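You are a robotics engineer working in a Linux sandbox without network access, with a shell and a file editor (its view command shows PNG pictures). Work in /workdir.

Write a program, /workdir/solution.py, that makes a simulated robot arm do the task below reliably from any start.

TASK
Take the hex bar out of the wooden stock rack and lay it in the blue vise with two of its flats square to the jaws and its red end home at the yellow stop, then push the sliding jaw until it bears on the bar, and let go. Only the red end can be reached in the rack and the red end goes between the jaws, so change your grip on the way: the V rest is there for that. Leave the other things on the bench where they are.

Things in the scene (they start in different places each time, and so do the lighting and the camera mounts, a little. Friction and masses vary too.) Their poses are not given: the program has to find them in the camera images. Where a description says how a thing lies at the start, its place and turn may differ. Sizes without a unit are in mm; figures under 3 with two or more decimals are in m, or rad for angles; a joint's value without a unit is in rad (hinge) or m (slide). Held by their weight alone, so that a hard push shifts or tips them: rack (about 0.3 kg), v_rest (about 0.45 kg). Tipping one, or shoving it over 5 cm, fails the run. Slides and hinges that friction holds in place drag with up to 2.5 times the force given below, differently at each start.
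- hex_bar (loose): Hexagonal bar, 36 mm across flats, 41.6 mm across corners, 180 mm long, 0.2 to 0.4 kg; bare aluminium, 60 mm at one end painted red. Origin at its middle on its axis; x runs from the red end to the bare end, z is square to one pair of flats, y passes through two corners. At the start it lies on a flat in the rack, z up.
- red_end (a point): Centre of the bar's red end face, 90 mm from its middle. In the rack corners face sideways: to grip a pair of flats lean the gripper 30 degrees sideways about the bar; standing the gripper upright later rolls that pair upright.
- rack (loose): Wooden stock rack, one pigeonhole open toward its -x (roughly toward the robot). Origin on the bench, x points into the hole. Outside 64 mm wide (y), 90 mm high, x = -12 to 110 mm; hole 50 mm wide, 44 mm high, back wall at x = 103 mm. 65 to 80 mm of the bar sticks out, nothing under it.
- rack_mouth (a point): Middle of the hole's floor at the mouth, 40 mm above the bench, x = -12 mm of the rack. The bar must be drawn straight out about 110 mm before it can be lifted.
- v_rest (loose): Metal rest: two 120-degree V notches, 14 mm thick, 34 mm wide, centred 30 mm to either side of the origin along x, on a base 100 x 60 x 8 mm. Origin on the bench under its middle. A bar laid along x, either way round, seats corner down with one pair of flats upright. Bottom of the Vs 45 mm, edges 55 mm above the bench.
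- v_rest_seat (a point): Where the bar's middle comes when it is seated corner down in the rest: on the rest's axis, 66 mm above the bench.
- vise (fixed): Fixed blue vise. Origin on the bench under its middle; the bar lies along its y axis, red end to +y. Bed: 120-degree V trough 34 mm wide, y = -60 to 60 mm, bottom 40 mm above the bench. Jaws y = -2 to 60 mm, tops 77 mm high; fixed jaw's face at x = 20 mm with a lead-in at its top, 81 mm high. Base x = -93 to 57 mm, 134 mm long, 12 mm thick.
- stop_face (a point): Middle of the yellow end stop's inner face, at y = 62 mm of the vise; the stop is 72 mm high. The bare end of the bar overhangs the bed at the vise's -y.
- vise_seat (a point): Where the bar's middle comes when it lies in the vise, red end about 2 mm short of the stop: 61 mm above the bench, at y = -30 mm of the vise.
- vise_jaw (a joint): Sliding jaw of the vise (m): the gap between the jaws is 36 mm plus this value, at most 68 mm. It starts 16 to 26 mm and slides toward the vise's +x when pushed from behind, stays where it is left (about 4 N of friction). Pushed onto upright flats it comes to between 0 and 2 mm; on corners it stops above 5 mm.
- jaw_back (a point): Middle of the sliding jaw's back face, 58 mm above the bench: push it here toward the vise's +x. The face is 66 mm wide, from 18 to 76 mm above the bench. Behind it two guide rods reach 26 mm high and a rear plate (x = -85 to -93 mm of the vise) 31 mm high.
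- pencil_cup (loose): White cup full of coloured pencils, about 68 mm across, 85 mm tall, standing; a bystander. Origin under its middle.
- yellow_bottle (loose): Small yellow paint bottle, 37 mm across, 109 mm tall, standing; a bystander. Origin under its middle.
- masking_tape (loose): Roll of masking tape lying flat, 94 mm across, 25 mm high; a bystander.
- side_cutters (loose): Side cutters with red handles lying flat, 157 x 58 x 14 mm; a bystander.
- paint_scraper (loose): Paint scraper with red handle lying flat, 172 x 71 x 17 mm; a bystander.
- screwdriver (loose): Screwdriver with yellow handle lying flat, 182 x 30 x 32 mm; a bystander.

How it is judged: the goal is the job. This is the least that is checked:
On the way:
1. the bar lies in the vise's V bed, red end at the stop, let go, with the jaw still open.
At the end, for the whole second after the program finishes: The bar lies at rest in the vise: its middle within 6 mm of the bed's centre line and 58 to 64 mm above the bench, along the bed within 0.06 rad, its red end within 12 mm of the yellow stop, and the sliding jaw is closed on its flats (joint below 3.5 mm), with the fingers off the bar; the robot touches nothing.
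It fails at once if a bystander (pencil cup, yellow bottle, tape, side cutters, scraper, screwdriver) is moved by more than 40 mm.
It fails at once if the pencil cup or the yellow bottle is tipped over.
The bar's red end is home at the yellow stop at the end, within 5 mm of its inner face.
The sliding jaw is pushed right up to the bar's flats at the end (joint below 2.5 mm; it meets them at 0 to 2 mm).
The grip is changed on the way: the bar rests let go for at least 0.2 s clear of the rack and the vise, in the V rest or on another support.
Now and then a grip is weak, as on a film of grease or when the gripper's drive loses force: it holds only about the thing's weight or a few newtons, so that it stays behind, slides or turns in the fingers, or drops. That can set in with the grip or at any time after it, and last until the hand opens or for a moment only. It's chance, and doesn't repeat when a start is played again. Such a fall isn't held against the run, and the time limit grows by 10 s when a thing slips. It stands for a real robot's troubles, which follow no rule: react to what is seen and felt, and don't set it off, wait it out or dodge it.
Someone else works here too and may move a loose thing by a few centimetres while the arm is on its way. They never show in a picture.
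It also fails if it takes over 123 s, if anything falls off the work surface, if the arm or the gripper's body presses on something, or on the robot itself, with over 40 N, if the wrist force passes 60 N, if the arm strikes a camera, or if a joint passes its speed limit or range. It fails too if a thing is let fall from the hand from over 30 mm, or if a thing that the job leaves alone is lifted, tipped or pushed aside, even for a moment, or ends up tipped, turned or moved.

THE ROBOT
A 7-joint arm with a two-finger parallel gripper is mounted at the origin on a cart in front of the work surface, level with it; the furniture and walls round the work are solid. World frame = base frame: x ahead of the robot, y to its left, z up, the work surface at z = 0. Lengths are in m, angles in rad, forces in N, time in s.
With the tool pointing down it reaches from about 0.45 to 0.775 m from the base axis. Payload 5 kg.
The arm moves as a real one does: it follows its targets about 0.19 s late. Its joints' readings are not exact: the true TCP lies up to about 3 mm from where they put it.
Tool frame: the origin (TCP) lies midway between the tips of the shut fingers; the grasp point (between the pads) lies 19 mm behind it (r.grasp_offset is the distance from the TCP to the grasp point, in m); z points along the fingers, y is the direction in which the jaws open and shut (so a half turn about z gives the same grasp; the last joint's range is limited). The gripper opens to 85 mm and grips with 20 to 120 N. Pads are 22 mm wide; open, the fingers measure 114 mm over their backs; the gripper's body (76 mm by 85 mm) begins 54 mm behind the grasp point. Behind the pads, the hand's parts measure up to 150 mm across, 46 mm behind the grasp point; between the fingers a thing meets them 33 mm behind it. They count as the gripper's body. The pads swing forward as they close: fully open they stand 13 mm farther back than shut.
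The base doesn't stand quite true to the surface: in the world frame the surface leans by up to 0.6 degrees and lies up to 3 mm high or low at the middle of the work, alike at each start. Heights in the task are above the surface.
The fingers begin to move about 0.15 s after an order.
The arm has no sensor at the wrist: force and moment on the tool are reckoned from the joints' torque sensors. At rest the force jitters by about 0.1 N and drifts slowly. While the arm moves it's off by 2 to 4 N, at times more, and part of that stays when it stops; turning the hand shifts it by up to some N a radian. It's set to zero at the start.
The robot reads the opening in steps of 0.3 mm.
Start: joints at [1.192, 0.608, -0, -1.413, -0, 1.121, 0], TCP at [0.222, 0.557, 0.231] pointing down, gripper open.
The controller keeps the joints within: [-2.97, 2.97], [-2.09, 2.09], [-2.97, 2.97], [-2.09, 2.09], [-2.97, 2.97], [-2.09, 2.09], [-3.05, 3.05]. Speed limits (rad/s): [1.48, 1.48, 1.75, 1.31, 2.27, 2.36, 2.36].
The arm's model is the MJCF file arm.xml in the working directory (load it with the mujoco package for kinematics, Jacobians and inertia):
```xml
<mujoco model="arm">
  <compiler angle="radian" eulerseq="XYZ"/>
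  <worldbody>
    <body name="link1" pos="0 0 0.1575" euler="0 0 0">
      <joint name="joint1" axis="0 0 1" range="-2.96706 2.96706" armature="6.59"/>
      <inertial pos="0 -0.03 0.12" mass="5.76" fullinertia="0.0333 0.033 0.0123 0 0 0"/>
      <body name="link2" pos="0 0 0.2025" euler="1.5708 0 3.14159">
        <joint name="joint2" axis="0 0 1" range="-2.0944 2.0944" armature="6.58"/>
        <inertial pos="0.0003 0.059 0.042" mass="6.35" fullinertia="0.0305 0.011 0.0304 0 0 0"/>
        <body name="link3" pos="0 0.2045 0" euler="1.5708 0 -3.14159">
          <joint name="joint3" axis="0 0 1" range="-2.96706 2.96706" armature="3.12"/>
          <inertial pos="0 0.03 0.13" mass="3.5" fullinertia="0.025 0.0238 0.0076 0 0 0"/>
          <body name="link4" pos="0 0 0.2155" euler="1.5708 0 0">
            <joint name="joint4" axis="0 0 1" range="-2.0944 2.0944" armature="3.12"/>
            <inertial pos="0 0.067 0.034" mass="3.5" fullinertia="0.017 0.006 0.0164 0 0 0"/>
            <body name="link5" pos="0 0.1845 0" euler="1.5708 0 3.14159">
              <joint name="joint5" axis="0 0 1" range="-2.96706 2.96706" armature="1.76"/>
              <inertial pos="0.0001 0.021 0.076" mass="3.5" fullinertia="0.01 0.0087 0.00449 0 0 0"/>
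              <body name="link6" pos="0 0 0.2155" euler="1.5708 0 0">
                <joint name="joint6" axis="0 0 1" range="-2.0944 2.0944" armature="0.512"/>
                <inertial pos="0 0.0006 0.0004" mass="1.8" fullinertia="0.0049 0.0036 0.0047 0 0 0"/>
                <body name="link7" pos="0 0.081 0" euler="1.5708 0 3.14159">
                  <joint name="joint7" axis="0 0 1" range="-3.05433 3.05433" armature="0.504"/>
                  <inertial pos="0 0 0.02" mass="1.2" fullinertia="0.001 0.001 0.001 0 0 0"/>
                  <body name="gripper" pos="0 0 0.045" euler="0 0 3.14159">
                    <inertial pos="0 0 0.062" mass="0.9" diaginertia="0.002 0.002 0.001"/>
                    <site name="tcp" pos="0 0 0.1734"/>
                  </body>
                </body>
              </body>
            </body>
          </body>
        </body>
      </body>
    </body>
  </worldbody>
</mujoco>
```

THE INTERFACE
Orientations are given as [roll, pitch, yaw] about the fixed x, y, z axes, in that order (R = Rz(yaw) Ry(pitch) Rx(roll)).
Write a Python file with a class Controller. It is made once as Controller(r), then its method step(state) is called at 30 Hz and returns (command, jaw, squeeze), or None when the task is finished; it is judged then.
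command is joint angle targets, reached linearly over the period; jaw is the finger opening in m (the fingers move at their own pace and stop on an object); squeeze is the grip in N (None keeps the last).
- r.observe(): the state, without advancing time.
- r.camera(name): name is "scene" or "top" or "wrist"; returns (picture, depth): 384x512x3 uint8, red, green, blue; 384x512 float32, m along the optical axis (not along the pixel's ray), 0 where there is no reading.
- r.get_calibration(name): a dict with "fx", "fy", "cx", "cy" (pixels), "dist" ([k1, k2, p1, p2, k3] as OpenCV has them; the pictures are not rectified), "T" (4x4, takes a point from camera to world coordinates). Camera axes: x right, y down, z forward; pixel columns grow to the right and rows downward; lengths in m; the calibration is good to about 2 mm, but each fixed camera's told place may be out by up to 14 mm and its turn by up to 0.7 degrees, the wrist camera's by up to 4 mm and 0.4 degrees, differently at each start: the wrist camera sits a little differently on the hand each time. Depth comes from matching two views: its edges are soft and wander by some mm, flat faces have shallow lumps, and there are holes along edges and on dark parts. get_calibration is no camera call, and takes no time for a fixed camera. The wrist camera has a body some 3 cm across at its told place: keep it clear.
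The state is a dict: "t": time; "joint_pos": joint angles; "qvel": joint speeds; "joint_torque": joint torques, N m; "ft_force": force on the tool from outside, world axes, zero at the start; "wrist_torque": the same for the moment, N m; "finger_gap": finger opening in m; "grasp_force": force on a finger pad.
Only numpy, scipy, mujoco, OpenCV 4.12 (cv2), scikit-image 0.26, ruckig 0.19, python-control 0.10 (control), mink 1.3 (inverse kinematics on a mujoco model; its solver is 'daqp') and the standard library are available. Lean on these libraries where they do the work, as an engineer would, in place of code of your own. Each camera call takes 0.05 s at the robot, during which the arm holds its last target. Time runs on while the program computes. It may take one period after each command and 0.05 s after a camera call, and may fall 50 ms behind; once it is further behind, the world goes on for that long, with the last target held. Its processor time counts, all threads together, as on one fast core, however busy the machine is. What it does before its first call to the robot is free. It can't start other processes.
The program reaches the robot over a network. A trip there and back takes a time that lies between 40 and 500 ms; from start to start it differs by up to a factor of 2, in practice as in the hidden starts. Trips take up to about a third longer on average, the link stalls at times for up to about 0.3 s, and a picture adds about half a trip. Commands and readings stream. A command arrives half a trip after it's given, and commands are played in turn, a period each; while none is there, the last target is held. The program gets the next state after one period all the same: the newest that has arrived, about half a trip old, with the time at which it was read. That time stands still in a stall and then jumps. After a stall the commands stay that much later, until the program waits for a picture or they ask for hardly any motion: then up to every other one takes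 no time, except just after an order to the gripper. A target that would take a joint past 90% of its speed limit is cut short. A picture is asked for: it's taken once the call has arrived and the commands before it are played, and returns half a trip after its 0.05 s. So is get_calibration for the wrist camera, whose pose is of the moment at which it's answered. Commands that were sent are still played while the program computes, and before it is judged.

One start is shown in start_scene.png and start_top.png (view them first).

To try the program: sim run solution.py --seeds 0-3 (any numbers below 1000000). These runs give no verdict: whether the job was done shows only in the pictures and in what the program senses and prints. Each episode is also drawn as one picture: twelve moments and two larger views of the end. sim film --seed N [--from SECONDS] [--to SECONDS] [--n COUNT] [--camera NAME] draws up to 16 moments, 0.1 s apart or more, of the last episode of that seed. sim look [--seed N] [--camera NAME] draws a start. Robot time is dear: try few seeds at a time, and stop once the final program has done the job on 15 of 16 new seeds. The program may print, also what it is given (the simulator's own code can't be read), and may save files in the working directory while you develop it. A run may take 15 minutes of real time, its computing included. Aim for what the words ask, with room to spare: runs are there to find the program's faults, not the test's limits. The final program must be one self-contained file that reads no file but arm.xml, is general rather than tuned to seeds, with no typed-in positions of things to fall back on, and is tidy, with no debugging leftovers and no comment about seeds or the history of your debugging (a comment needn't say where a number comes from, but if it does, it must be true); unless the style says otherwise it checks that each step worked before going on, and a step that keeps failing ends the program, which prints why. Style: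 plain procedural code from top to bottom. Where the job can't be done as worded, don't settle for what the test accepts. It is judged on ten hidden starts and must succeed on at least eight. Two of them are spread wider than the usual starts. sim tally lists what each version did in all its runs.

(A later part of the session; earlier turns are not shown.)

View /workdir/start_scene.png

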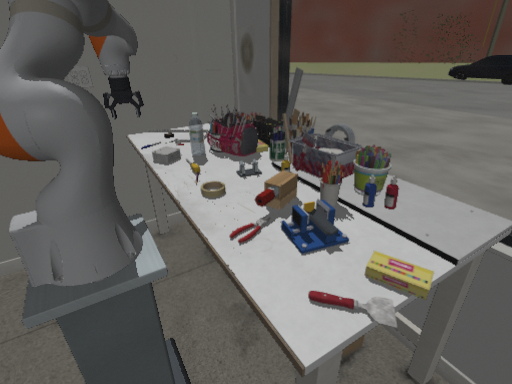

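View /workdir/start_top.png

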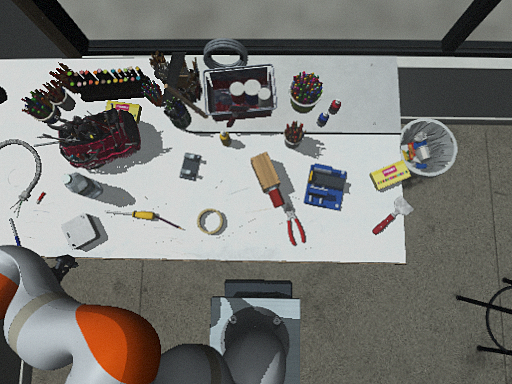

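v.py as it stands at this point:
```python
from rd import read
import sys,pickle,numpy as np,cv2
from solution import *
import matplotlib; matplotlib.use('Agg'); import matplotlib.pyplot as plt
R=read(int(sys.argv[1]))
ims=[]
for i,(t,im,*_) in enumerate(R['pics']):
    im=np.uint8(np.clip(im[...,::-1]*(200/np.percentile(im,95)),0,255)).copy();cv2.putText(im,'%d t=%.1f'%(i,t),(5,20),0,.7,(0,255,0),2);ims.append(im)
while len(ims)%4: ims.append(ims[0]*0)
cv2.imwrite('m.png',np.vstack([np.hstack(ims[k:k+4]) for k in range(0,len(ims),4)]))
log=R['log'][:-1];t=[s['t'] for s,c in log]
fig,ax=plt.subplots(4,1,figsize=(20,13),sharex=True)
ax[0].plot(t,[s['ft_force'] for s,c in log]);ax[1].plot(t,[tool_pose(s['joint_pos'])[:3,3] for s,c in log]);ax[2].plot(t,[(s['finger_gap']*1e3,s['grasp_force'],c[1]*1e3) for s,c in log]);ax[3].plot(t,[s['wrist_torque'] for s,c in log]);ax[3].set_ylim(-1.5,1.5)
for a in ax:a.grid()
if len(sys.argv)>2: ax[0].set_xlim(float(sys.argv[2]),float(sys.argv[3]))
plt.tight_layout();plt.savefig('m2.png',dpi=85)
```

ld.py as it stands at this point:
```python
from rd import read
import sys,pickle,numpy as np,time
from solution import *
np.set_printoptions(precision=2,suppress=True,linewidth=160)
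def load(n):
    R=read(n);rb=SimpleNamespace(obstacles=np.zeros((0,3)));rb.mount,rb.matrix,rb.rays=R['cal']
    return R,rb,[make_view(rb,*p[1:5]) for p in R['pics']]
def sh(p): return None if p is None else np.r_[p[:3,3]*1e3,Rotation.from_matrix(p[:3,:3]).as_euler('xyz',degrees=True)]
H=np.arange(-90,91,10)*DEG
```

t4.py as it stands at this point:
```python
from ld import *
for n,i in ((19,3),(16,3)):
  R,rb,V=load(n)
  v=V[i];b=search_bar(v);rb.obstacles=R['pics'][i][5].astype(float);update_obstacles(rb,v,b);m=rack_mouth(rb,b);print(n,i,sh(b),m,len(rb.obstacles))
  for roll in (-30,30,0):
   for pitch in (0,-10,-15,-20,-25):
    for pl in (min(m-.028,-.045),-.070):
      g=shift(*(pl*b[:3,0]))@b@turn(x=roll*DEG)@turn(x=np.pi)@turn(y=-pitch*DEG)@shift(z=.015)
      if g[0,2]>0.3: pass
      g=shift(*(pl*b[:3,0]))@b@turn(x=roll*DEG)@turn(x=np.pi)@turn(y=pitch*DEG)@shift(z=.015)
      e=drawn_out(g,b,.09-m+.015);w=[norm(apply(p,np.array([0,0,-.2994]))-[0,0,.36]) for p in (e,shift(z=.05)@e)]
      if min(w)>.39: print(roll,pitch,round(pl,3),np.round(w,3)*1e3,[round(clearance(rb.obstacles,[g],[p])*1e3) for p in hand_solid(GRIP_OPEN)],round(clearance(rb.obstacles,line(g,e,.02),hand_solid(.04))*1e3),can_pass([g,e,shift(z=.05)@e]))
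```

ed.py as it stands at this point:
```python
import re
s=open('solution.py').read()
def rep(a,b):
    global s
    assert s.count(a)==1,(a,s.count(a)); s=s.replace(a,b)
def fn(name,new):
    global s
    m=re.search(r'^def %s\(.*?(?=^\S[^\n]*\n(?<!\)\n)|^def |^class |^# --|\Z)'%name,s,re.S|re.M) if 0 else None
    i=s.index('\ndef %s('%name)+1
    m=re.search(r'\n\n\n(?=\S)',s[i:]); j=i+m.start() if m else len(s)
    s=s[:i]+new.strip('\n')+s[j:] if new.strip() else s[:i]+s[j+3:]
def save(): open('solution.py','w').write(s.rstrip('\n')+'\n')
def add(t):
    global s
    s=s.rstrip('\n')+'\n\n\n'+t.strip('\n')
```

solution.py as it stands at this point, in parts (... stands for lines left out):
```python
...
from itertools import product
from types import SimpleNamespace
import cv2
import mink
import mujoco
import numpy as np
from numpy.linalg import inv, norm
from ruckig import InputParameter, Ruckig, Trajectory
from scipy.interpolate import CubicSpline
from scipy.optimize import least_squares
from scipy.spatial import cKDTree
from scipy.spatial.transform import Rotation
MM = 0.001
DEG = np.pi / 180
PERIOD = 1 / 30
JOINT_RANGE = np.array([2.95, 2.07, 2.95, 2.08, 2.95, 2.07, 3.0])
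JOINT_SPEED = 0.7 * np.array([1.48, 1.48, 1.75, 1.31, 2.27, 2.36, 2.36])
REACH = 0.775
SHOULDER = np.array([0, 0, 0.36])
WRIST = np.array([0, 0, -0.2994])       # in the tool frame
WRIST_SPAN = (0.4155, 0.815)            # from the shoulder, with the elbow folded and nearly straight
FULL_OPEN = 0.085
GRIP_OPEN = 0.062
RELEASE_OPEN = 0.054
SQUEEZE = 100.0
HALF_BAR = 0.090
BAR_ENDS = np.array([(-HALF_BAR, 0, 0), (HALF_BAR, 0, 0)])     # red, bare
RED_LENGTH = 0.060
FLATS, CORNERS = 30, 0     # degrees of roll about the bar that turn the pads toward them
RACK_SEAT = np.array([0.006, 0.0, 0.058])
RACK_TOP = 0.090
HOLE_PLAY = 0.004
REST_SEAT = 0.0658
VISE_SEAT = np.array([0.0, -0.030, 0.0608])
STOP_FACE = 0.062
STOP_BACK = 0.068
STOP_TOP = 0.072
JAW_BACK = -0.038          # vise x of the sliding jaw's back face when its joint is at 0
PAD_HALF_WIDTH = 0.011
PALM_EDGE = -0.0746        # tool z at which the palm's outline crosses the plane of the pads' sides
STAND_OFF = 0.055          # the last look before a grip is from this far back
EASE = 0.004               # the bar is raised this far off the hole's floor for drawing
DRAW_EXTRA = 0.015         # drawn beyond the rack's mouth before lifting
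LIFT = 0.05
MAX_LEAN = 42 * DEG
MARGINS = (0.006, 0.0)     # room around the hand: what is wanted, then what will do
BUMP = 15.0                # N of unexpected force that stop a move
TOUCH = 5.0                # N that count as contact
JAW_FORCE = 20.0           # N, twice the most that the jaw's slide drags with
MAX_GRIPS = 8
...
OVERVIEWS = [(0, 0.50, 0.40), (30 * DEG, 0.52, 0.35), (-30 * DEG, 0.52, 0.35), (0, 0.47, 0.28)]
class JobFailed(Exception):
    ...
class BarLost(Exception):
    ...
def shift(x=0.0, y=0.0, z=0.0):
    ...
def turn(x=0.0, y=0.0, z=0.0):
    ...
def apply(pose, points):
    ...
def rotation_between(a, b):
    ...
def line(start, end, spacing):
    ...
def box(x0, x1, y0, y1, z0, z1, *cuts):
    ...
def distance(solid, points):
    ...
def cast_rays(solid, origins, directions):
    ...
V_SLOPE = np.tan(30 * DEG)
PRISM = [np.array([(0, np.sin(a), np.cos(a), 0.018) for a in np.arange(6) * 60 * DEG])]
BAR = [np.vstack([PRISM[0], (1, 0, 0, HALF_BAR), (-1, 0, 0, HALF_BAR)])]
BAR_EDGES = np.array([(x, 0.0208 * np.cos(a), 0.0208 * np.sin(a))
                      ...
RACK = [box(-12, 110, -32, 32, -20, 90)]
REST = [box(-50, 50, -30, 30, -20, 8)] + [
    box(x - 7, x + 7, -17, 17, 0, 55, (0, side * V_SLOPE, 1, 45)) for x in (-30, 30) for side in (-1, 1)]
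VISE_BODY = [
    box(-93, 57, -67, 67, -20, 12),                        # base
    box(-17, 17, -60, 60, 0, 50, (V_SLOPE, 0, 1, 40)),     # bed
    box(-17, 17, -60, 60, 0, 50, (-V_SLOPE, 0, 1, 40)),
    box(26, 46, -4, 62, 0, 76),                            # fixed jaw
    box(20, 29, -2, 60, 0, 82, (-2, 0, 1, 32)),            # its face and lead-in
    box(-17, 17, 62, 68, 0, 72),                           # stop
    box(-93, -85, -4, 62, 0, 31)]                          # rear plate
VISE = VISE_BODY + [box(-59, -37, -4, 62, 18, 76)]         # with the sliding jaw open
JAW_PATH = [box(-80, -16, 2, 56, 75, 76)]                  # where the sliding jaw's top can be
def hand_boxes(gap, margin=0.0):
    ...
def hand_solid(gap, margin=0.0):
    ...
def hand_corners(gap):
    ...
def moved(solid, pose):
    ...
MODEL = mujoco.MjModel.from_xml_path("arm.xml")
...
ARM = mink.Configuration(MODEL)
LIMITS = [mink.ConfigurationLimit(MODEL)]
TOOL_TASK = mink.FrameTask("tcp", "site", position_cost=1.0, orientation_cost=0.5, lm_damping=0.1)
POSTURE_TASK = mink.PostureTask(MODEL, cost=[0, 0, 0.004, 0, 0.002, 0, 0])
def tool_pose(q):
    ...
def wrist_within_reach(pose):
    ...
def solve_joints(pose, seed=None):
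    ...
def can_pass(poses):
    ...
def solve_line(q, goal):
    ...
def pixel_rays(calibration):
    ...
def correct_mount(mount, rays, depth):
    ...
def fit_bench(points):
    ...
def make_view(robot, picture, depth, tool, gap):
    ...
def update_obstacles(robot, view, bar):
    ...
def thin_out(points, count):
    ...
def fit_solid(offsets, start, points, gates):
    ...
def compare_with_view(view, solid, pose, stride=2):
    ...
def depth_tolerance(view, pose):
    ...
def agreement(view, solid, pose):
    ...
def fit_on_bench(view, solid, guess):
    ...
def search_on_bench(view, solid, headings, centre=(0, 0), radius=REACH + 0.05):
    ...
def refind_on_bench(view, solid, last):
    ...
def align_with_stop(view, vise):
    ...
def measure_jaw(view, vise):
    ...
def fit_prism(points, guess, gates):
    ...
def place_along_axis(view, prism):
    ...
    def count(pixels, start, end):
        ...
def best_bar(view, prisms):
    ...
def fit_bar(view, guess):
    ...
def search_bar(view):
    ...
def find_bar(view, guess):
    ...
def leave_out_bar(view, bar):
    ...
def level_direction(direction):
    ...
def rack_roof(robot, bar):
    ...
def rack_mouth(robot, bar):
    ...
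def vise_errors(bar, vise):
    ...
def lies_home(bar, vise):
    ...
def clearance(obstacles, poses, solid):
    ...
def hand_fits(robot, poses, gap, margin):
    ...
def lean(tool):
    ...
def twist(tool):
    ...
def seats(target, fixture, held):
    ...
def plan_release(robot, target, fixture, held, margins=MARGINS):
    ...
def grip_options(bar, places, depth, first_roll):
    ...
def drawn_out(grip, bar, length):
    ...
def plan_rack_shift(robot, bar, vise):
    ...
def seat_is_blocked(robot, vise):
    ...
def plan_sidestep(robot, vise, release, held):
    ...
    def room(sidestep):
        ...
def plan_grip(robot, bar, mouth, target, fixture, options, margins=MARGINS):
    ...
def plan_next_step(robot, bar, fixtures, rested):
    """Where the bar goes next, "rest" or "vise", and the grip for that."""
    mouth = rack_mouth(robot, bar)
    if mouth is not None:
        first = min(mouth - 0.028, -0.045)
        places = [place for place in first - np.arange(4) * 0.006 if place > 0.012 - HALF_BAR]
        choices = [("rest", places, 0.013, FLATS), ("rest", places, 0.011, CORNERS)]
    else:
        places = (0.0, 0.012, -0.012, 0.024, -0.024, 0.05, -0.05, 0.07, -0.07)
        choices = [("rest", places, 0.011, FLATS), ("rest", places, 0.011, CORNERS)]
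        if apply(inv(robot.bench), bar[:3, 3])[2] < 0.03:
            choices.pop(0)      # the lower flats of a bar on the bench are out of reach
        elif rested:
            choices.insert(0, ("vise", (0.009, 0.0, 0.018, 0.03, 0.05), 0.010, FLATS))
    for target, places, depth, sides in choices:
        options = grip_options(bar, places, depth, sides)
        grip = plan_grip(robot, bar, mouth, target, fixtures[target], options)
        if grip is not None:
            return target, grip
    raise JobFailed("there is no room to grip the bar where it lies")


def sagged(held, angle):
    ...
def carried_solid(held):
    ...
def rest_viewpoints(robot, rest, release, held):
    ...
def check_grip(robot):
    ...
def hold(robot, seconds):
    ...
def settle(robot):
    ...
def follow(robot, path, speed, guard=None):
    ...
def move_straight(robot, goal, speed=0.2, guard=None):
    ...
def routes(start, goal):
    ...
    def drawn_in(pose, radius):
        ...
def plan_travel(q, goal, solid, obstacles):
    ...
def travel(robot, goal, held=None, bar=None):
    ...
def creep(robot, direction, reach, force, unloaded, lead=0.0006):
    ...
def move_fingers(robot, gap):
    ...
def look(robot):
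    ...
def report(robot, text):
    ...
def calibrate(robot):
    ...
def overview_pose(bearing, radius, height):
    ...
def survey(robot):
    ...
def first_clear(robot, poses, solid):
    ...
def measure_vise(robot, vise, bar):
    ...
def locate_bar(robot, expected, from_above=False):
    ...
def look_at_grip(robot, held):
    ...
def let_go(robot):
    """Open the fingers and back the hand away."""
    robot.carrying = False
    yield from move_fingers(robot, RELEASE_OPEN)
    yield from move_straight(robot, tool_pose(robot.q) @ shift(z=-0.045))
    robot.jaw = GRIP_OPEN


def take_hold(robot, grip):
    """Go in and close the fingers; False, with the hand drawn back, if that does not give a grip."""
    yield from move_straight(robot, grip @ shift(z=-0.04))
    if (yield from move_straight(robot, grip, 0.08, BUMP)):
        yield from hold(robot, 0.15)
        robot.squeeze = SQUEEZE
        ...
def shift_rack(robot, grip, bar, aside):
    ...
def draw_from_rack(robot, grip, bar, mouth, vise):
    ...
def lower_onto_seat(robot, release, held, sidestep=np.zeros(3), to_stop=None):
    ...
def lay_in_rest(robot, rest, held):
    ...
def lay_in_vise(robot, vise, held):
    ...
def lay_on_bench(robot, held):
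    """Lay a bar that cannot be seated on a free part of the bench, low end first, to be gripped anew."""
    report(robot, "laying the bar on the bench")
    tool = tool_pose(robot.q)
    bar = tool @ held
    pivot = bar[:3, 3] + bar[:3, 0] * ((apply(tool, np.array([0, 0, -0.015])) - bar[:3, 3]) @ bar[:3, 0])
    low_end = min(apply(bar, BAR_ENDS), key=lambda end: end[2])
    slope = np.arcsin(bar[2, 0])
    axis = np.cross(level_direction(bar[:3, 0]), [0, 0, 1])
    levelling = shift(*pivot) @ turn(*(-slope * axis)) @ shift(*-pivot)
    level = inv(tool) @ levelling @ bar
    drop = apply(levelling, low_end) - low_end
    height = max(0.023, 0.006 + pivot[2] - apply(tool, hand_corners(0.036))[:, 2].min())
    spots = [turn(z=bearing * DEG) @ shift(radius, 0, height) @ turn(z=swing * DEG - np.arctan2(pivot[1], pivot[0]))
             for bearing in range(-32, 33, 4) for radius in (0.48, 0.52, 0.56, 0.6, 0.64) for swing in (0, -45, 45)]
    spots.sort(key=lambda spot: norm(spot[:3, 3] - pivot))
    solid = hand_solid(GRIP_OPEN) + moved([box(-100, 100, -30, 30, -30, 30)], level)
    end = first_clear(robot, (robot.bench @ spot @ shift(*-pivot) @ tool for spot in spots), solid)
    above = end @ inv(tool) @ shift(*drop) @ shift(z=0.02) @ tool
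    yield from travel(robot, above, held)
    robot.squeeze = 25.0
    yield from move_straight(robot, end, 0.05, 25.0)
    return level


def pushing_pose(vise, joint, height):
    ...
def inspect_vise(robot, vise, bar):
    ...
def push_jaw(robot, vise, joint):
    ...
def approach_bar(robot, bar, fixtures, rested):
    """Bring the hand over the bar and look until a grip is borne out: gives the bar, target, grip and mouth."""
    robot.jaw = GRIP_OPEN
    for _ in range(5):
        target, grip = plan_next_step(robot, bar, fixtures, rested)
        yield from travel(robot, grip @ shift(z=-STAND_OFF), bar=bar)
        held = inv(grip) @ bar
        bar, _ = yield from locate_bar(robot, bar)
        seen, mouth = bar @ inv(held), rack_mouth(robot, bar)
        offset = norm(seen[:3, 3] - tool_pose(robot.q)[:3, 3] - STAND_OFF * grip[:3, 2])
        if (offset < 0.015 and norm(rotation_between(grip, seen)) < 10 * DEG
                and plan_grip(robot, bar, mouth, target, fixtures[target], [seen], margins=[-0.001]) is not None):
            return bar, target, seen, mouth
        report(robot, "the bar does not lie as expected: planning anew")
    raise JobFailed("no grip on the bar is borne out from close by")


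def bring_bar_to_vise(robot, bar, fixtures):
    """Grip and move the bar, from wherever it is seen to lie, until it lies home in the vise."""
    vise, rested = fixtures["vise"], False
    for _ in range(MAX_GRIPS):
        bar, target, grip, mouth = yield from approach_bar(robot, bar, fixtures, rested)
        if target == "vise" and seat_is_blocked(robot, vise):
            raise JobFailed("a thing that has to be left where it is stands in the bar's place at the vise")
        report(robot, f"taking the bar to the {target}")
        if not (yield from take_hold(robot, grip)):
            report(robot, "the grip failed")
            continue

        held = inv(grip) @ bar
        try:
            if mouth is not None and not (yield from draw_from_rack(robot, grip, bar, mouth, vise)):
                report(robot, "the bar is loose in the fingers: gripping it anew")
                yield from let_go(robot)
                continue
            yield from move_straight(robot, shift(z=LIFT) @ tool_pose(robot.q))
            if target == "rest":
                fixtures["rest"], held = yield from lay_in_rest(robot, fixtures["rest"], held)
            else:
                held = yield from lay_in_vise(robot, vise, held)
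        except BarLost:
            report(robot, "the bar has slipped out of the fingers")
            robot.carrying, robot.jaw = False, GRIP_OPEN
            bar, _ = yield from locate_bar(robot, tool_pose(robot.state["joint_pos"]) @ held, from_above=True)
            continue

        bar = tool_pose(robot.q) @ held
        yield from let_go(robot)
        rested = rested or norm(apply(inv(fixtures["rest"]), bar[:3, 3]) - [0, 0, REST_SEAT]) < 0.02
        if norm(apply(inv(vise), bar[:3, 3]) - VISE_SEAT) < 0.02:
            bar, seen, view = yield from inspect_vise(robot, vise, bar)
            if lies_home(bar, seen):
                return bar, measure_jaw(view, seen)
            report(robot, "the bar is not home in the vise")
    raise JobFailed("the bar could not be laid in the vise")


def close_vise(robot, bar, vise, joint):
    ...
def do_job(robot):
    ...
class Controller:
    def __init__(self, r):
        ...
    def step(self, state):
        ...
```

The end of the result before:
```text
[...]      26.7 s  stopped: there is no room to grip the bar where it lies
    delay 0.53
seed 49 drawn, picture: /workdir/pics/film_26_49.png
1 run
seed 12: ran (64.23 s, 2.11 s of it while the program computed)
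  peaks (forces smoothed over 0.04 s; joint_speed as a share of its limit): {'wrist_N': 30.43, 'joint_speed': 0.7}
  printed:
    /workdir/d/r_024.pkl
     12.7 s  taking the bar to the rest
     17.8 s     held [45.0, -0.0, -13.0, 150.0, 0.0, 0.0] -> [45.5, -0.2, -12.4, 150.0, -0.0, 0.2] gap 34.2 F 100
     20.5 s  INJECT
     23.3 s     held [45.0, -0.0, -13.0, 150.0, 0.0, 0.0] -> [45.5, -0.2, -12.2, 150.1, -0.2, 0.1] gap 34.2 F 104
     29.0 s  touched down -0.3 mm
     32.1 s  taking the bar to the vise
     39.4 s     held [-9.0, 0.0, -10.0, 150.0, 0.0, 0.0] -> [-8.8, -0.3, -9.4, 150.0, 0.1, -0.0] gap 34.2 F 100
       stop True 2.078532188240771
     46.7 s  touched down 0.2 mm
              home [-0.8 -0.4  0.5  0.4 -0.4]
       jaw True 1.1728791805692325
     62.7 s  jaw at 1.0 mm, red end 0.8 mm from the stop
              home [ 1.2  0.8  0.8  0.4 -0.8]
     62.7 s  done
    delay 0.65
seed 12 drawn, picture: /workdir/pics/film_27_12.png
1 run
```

```bash
cd /workdir; python v.py 23; sim film --seed 49 --from 19 --to 26 --n 8 --camera scene; cat > t4.py <<'E'
from ld import *
R,rb,V=load(23)
rest=search_on_bench(V[1],REST,H);vise=search_on_bench(V[1],VISE,H)
rb.obstacles=R['pics'][-1][5].astype(float);b=search_bar(V[-1]);update_obstacles(rb,V[-1],b);print(sh(b))
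for s,c in R['log'][-140::10]: print(round(s['t'],1),sh(tool_pose(s['joint_pos'])),s['ft_force'],s['finger_gap'],s['grasp_force'])
E
python t4.py
```

View /workdir/pics/film_26_49.png

```text
picture: /workdir/pics/part_3_49.png
[550.77 182.77 100.66  30.39  30.14   7.37]
22.1 [ 394.86  235.76  142.17 -178.98    0.59   19.14] [ 0.89  1.05 -4.72] 0.034155 103.39300240775628
22.4 [ 406.6   248.82  143.   -178.95    0.62   19.8 ] [-2.41 -1.15 -3.84] 0.034155 103.37009148737707
22.7 [ 472.13  289.08  145.08 -178.92    0.61   19.84] [-0.89  0.62 -2.66] 0.034155 103.36126978421817
23.1 [ 540.    330.72  143.57 -178.94    0.6    19.83] [ 0.69  2.26 -4.63] 0.034155 103.3563445990876
23.4 [ 561.5   343.97  141.94 -178.95    0.6    19.82] [-0.47  0.87 -3.72] 0.034155 103.35844719054876
23.7 [ 562.89  344.79  117.24 -178.95    0.6    19.82] [ 0.1   1.66 -3.45] 0.034155 103.3646977807075
24.1 [ 562.35  344.72  100.31 -178.95    0.6    19.82] [-0.04  1.01 -2.28] 0.034155 103.34761458871071
24.4 [ 559.49  343.71   85.35 -178.96    0.6    19.82] [ 0.95  1.27 -2.97] 0.034155 103.35075737784791
24.7 [ 557.02  343.13   70.58 -178.94    0.49   19.82] [-1.21 -0.08 14.2 ] 0.034155 104.67628051992506
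25.1 [ 553.61  342.02   53.78 -178.94    0.5    19.81] [ 0.97 -0.06  7.96] 0.034155 103.42632050800603
25.4 [ 550.35  341.01   37.47 -178.94    0.49   19.81] [ 2.36  0.6  10.25] 0.034155 103.19504064100329
25.7 [ 547.06  339.98   21.17 -178.94    0.49   19.81] [ 1.78 -0.68  7.54] 0.034155 102.98635813393048
26.1 [ 545.01  339.33   13.84 -178.95    0.58   19.82] [1.46 2.11 1.58] 0.051059999999999994 0.0
26.4 [ 545.    339.3    13.54 -178.95    0.58   19.82] [0.77 2.23 1.15] 0.054165 0.005441342779781699
```

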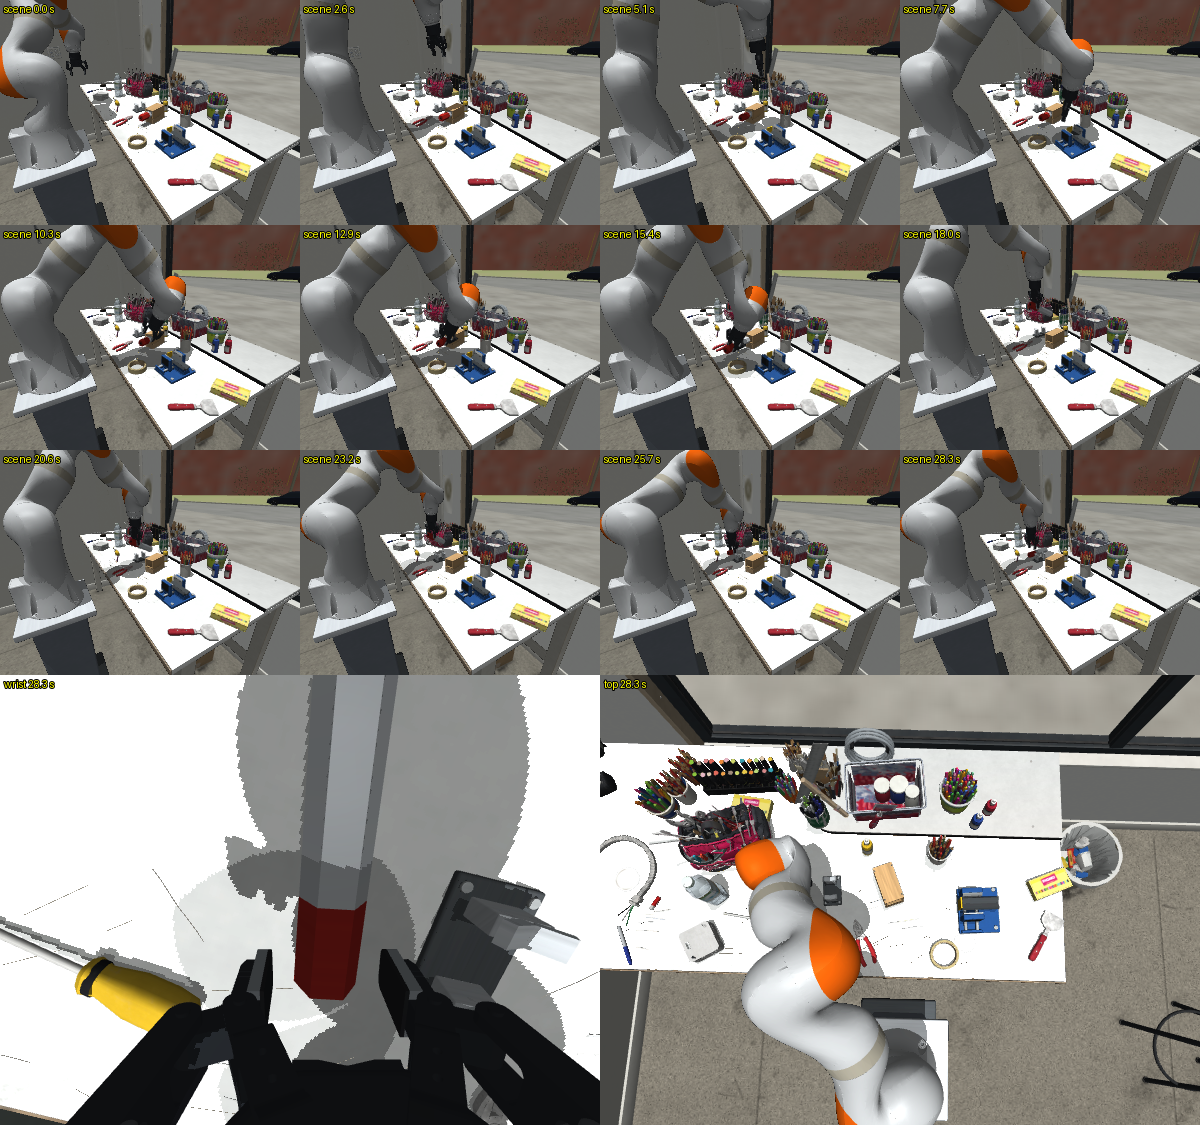

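```bash
cd /workdir; cat > e10.py <<'E'
from ed import *
rep("""    raise JobFailed("there is no room to grip the bar where it lies")
""","    return None, None\n")
rep("and the grip for that.\"\"\"","and the grip for that; None, None if there is none.\"\"\"")
rep("""    robot.jaw = GRIP_OPEN
    for _ in range(5):
        target, grip = plan_next_step(robot, bar, fixtures, rested)
""","""    robot.jaw = GRIP_OPEN
    for _ in range(5):
        target, grip = plan_next_step(robot, bar, fixtures, rested)
        if grip is None:
            bar, _ = yield from locate_bar(robot, bar, from_above=True)
            target, grip = plan_next_step(robot, bar, fixtures, rested)
        if grip is None:
            raise JobFailed("there is no room to grip the bar where it lies")
""")
rep("""    robot.squeeze = 25.0
    yield from move_straight(robot, end, 0.05, 25.0)
""","""    if not (yield from move_straight(robot, end, 0.04, 2 * BUMP)):
        raise JobFailed("the bar does not lie down on the bench")
""")
rep("""        if norm(apply(inv(vise), bar[:3, 3]) - VISE_SEAT) < 0.02:
""","""        if bar[2, 3] < 0.045:
            bar, _ = yield from locate_bar(robot, bar)      # on the bench it rolls onto a flat
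        elif target == "vise":
""")
save()
E
python e10.py
(cat solution.py rec.txt; echo "LATE=False;AT=10;LEN=12;JAW=0.0359"; cat inj.txt) > dev.py; sim run dev.py --seeds 49; (cat solution.py rec.txt; echo "LATE=True;AT=18;LEN=12;JAW=0.039"; cat inj.txt) > dev.py;  sim run dev.py --seeds 13-14
```

```text
seed 49: stopped at 18.67 s: the force at the wrist passed 60 N (18.67 s, 1.13 s of it while the program computed)
  peaks (forces smoothed over 0.04 s; joint_speed as a share of its limit): {'wrist_N': 69.95, 'joint_speed': 0.7}
  printed:
    /workdir/d/r_025.pkl
      9.2 s  taking the bar to the rest
     14.1 s     held [46.8, -0.0, -13.0, 150.0, 0.0, 0.0] -> [47.5, -0.3, -12.3, 149.7, 0.0, 0.2] gap 34.2 F 100
     16.8 s  INJECT
seed 49 drawn, picture: /workdir/pics/film_28_49.png
1 run
seed 13: ran (96.74 s, 3.96 s of it while the program computed)
  peaks (forces smoothed over 0.04 s; joint_speed as a share of its limit): {'wrist_N': 44.65, 'joint_speed': 0.7}
  printed:
    /workdir/d/r_027.pkl
     14.5 s  taking the bar to the rest
     20.2 s     held [45.0, -0.0, -13.0, 150.0, 0.0, 0.0] -> [45.0, -0.2, -10.8, 149.7, -1.4, 0.0] gap 34.8 F 55
     21.5 s  the bar is loose in the fingers: gripping it anew
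     24.9 s  taking the bar to the rest
     30.4 s     held [45.0, -0.0, -13.0, 150.0, 0.0, 0.0] -> [45.0, -0.3, -12.4, 149.7, 0.0, -0.1] gap 34.2 F 100
     33.5 s  INJECT
     34.7 s  the bar has slipped out of the fingers
     39.7 s  taking the bar to the rest
     46.2 s     held [0.0, 0.0, -11.0, 180.0, 0.0, 0.0] -> [-0.5, -0.1, -10.0, -179.9, 0.0, -0.0] gap 37.6 F 100
     54.1 s  touched down -0.4 mm
     58.4 s  taking the bar to the vise
     66.4 s     held [-9.0, 0.0, -10.0, -150.0, 0.0, 0.0] -> [-9.0, -0.2, -9.4, -150.1, 0.0, 0.0] gap 34.2 F 100
       stop True 2.2351913902817575
     76.3 s  touched down -0.5 mm
              home [ 0.1 -0.   0.1  0.4  0.2]
       jaw True 0.437117385959354
     95.0 s  jaw at -0.2 mm, red end 0.4 mm from the stop
              home [2.1 1.2 0.4 0.3 0.3]
     95.0 s  done
    delay 0.81
seed 14: ran (98.58 s, 4.85 s of it while the program computed)
  peaks (forces smoothed over 0.04 s; joint_speed as a share of its limit): {'wrist_N': 31.65, 'joint_speed': 0.7}
  printed:
    /workdir/d/r_026.pkl
     15.1 s  taking the bar to the rest
     20.6 s     held [45.0, 0.0, -13.0, 150.0, 0.0, 0.0] -> [45.3, -0.2, -12.3, 150.1, -0.1, 0.1] gap 34.2 F 100
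     27.4 s     held [45.0, 0.0, -13.0, 150.0, 0.0, 0.0] -> [45.3, -0.3, -12.2, 150.1, -0.1, 0.1] gap 34.2 F 100
     34.1 s  touched down -0.7 mm
     37.4 s  taking the bar to the vise
     41.0 s  INJECT
     43.1 s  the bar has slipped out of the fingers
     48.5 s  taking the bar to the rest
     54.5 s     held [0.0, 0.0, -11.0, 180.0, 0.0, -0.0] -> [-0.2, -0.4, -10.0, 179.8, -0.0, -0.1] gap 37.6 F 100
     61.1 s  touched down -0.6 mm
     65.2 s  taking the bar to the vise
     71.0 s     held [-9.0, 0.0, -10.0, 150.0, 0.0, 0.0] -> [-9.0, -0.3, -9.4, 150.2, 0.0, -0.1] gap 34.2 F 100
       stop True 2.1518751390649182
     79.8 s  touched down -0.3 mm
              home [-0.8 -0.5 -0.2  0.5 -0.1]
       jaw True 1.0753024795736437
     96.9 s  jaw at 0.0 mm, red end 0.2 mm from the stop
              home [ 1.1  0.6  0.2  0.5 -0.5]
     96.9 s  done
    delay 0.71
seed 13 drawn, picture: /workdir/pics/film_30_13.png
seed 14 drawn, picture: /workdir/pics/film_30_14.png
2 run
```

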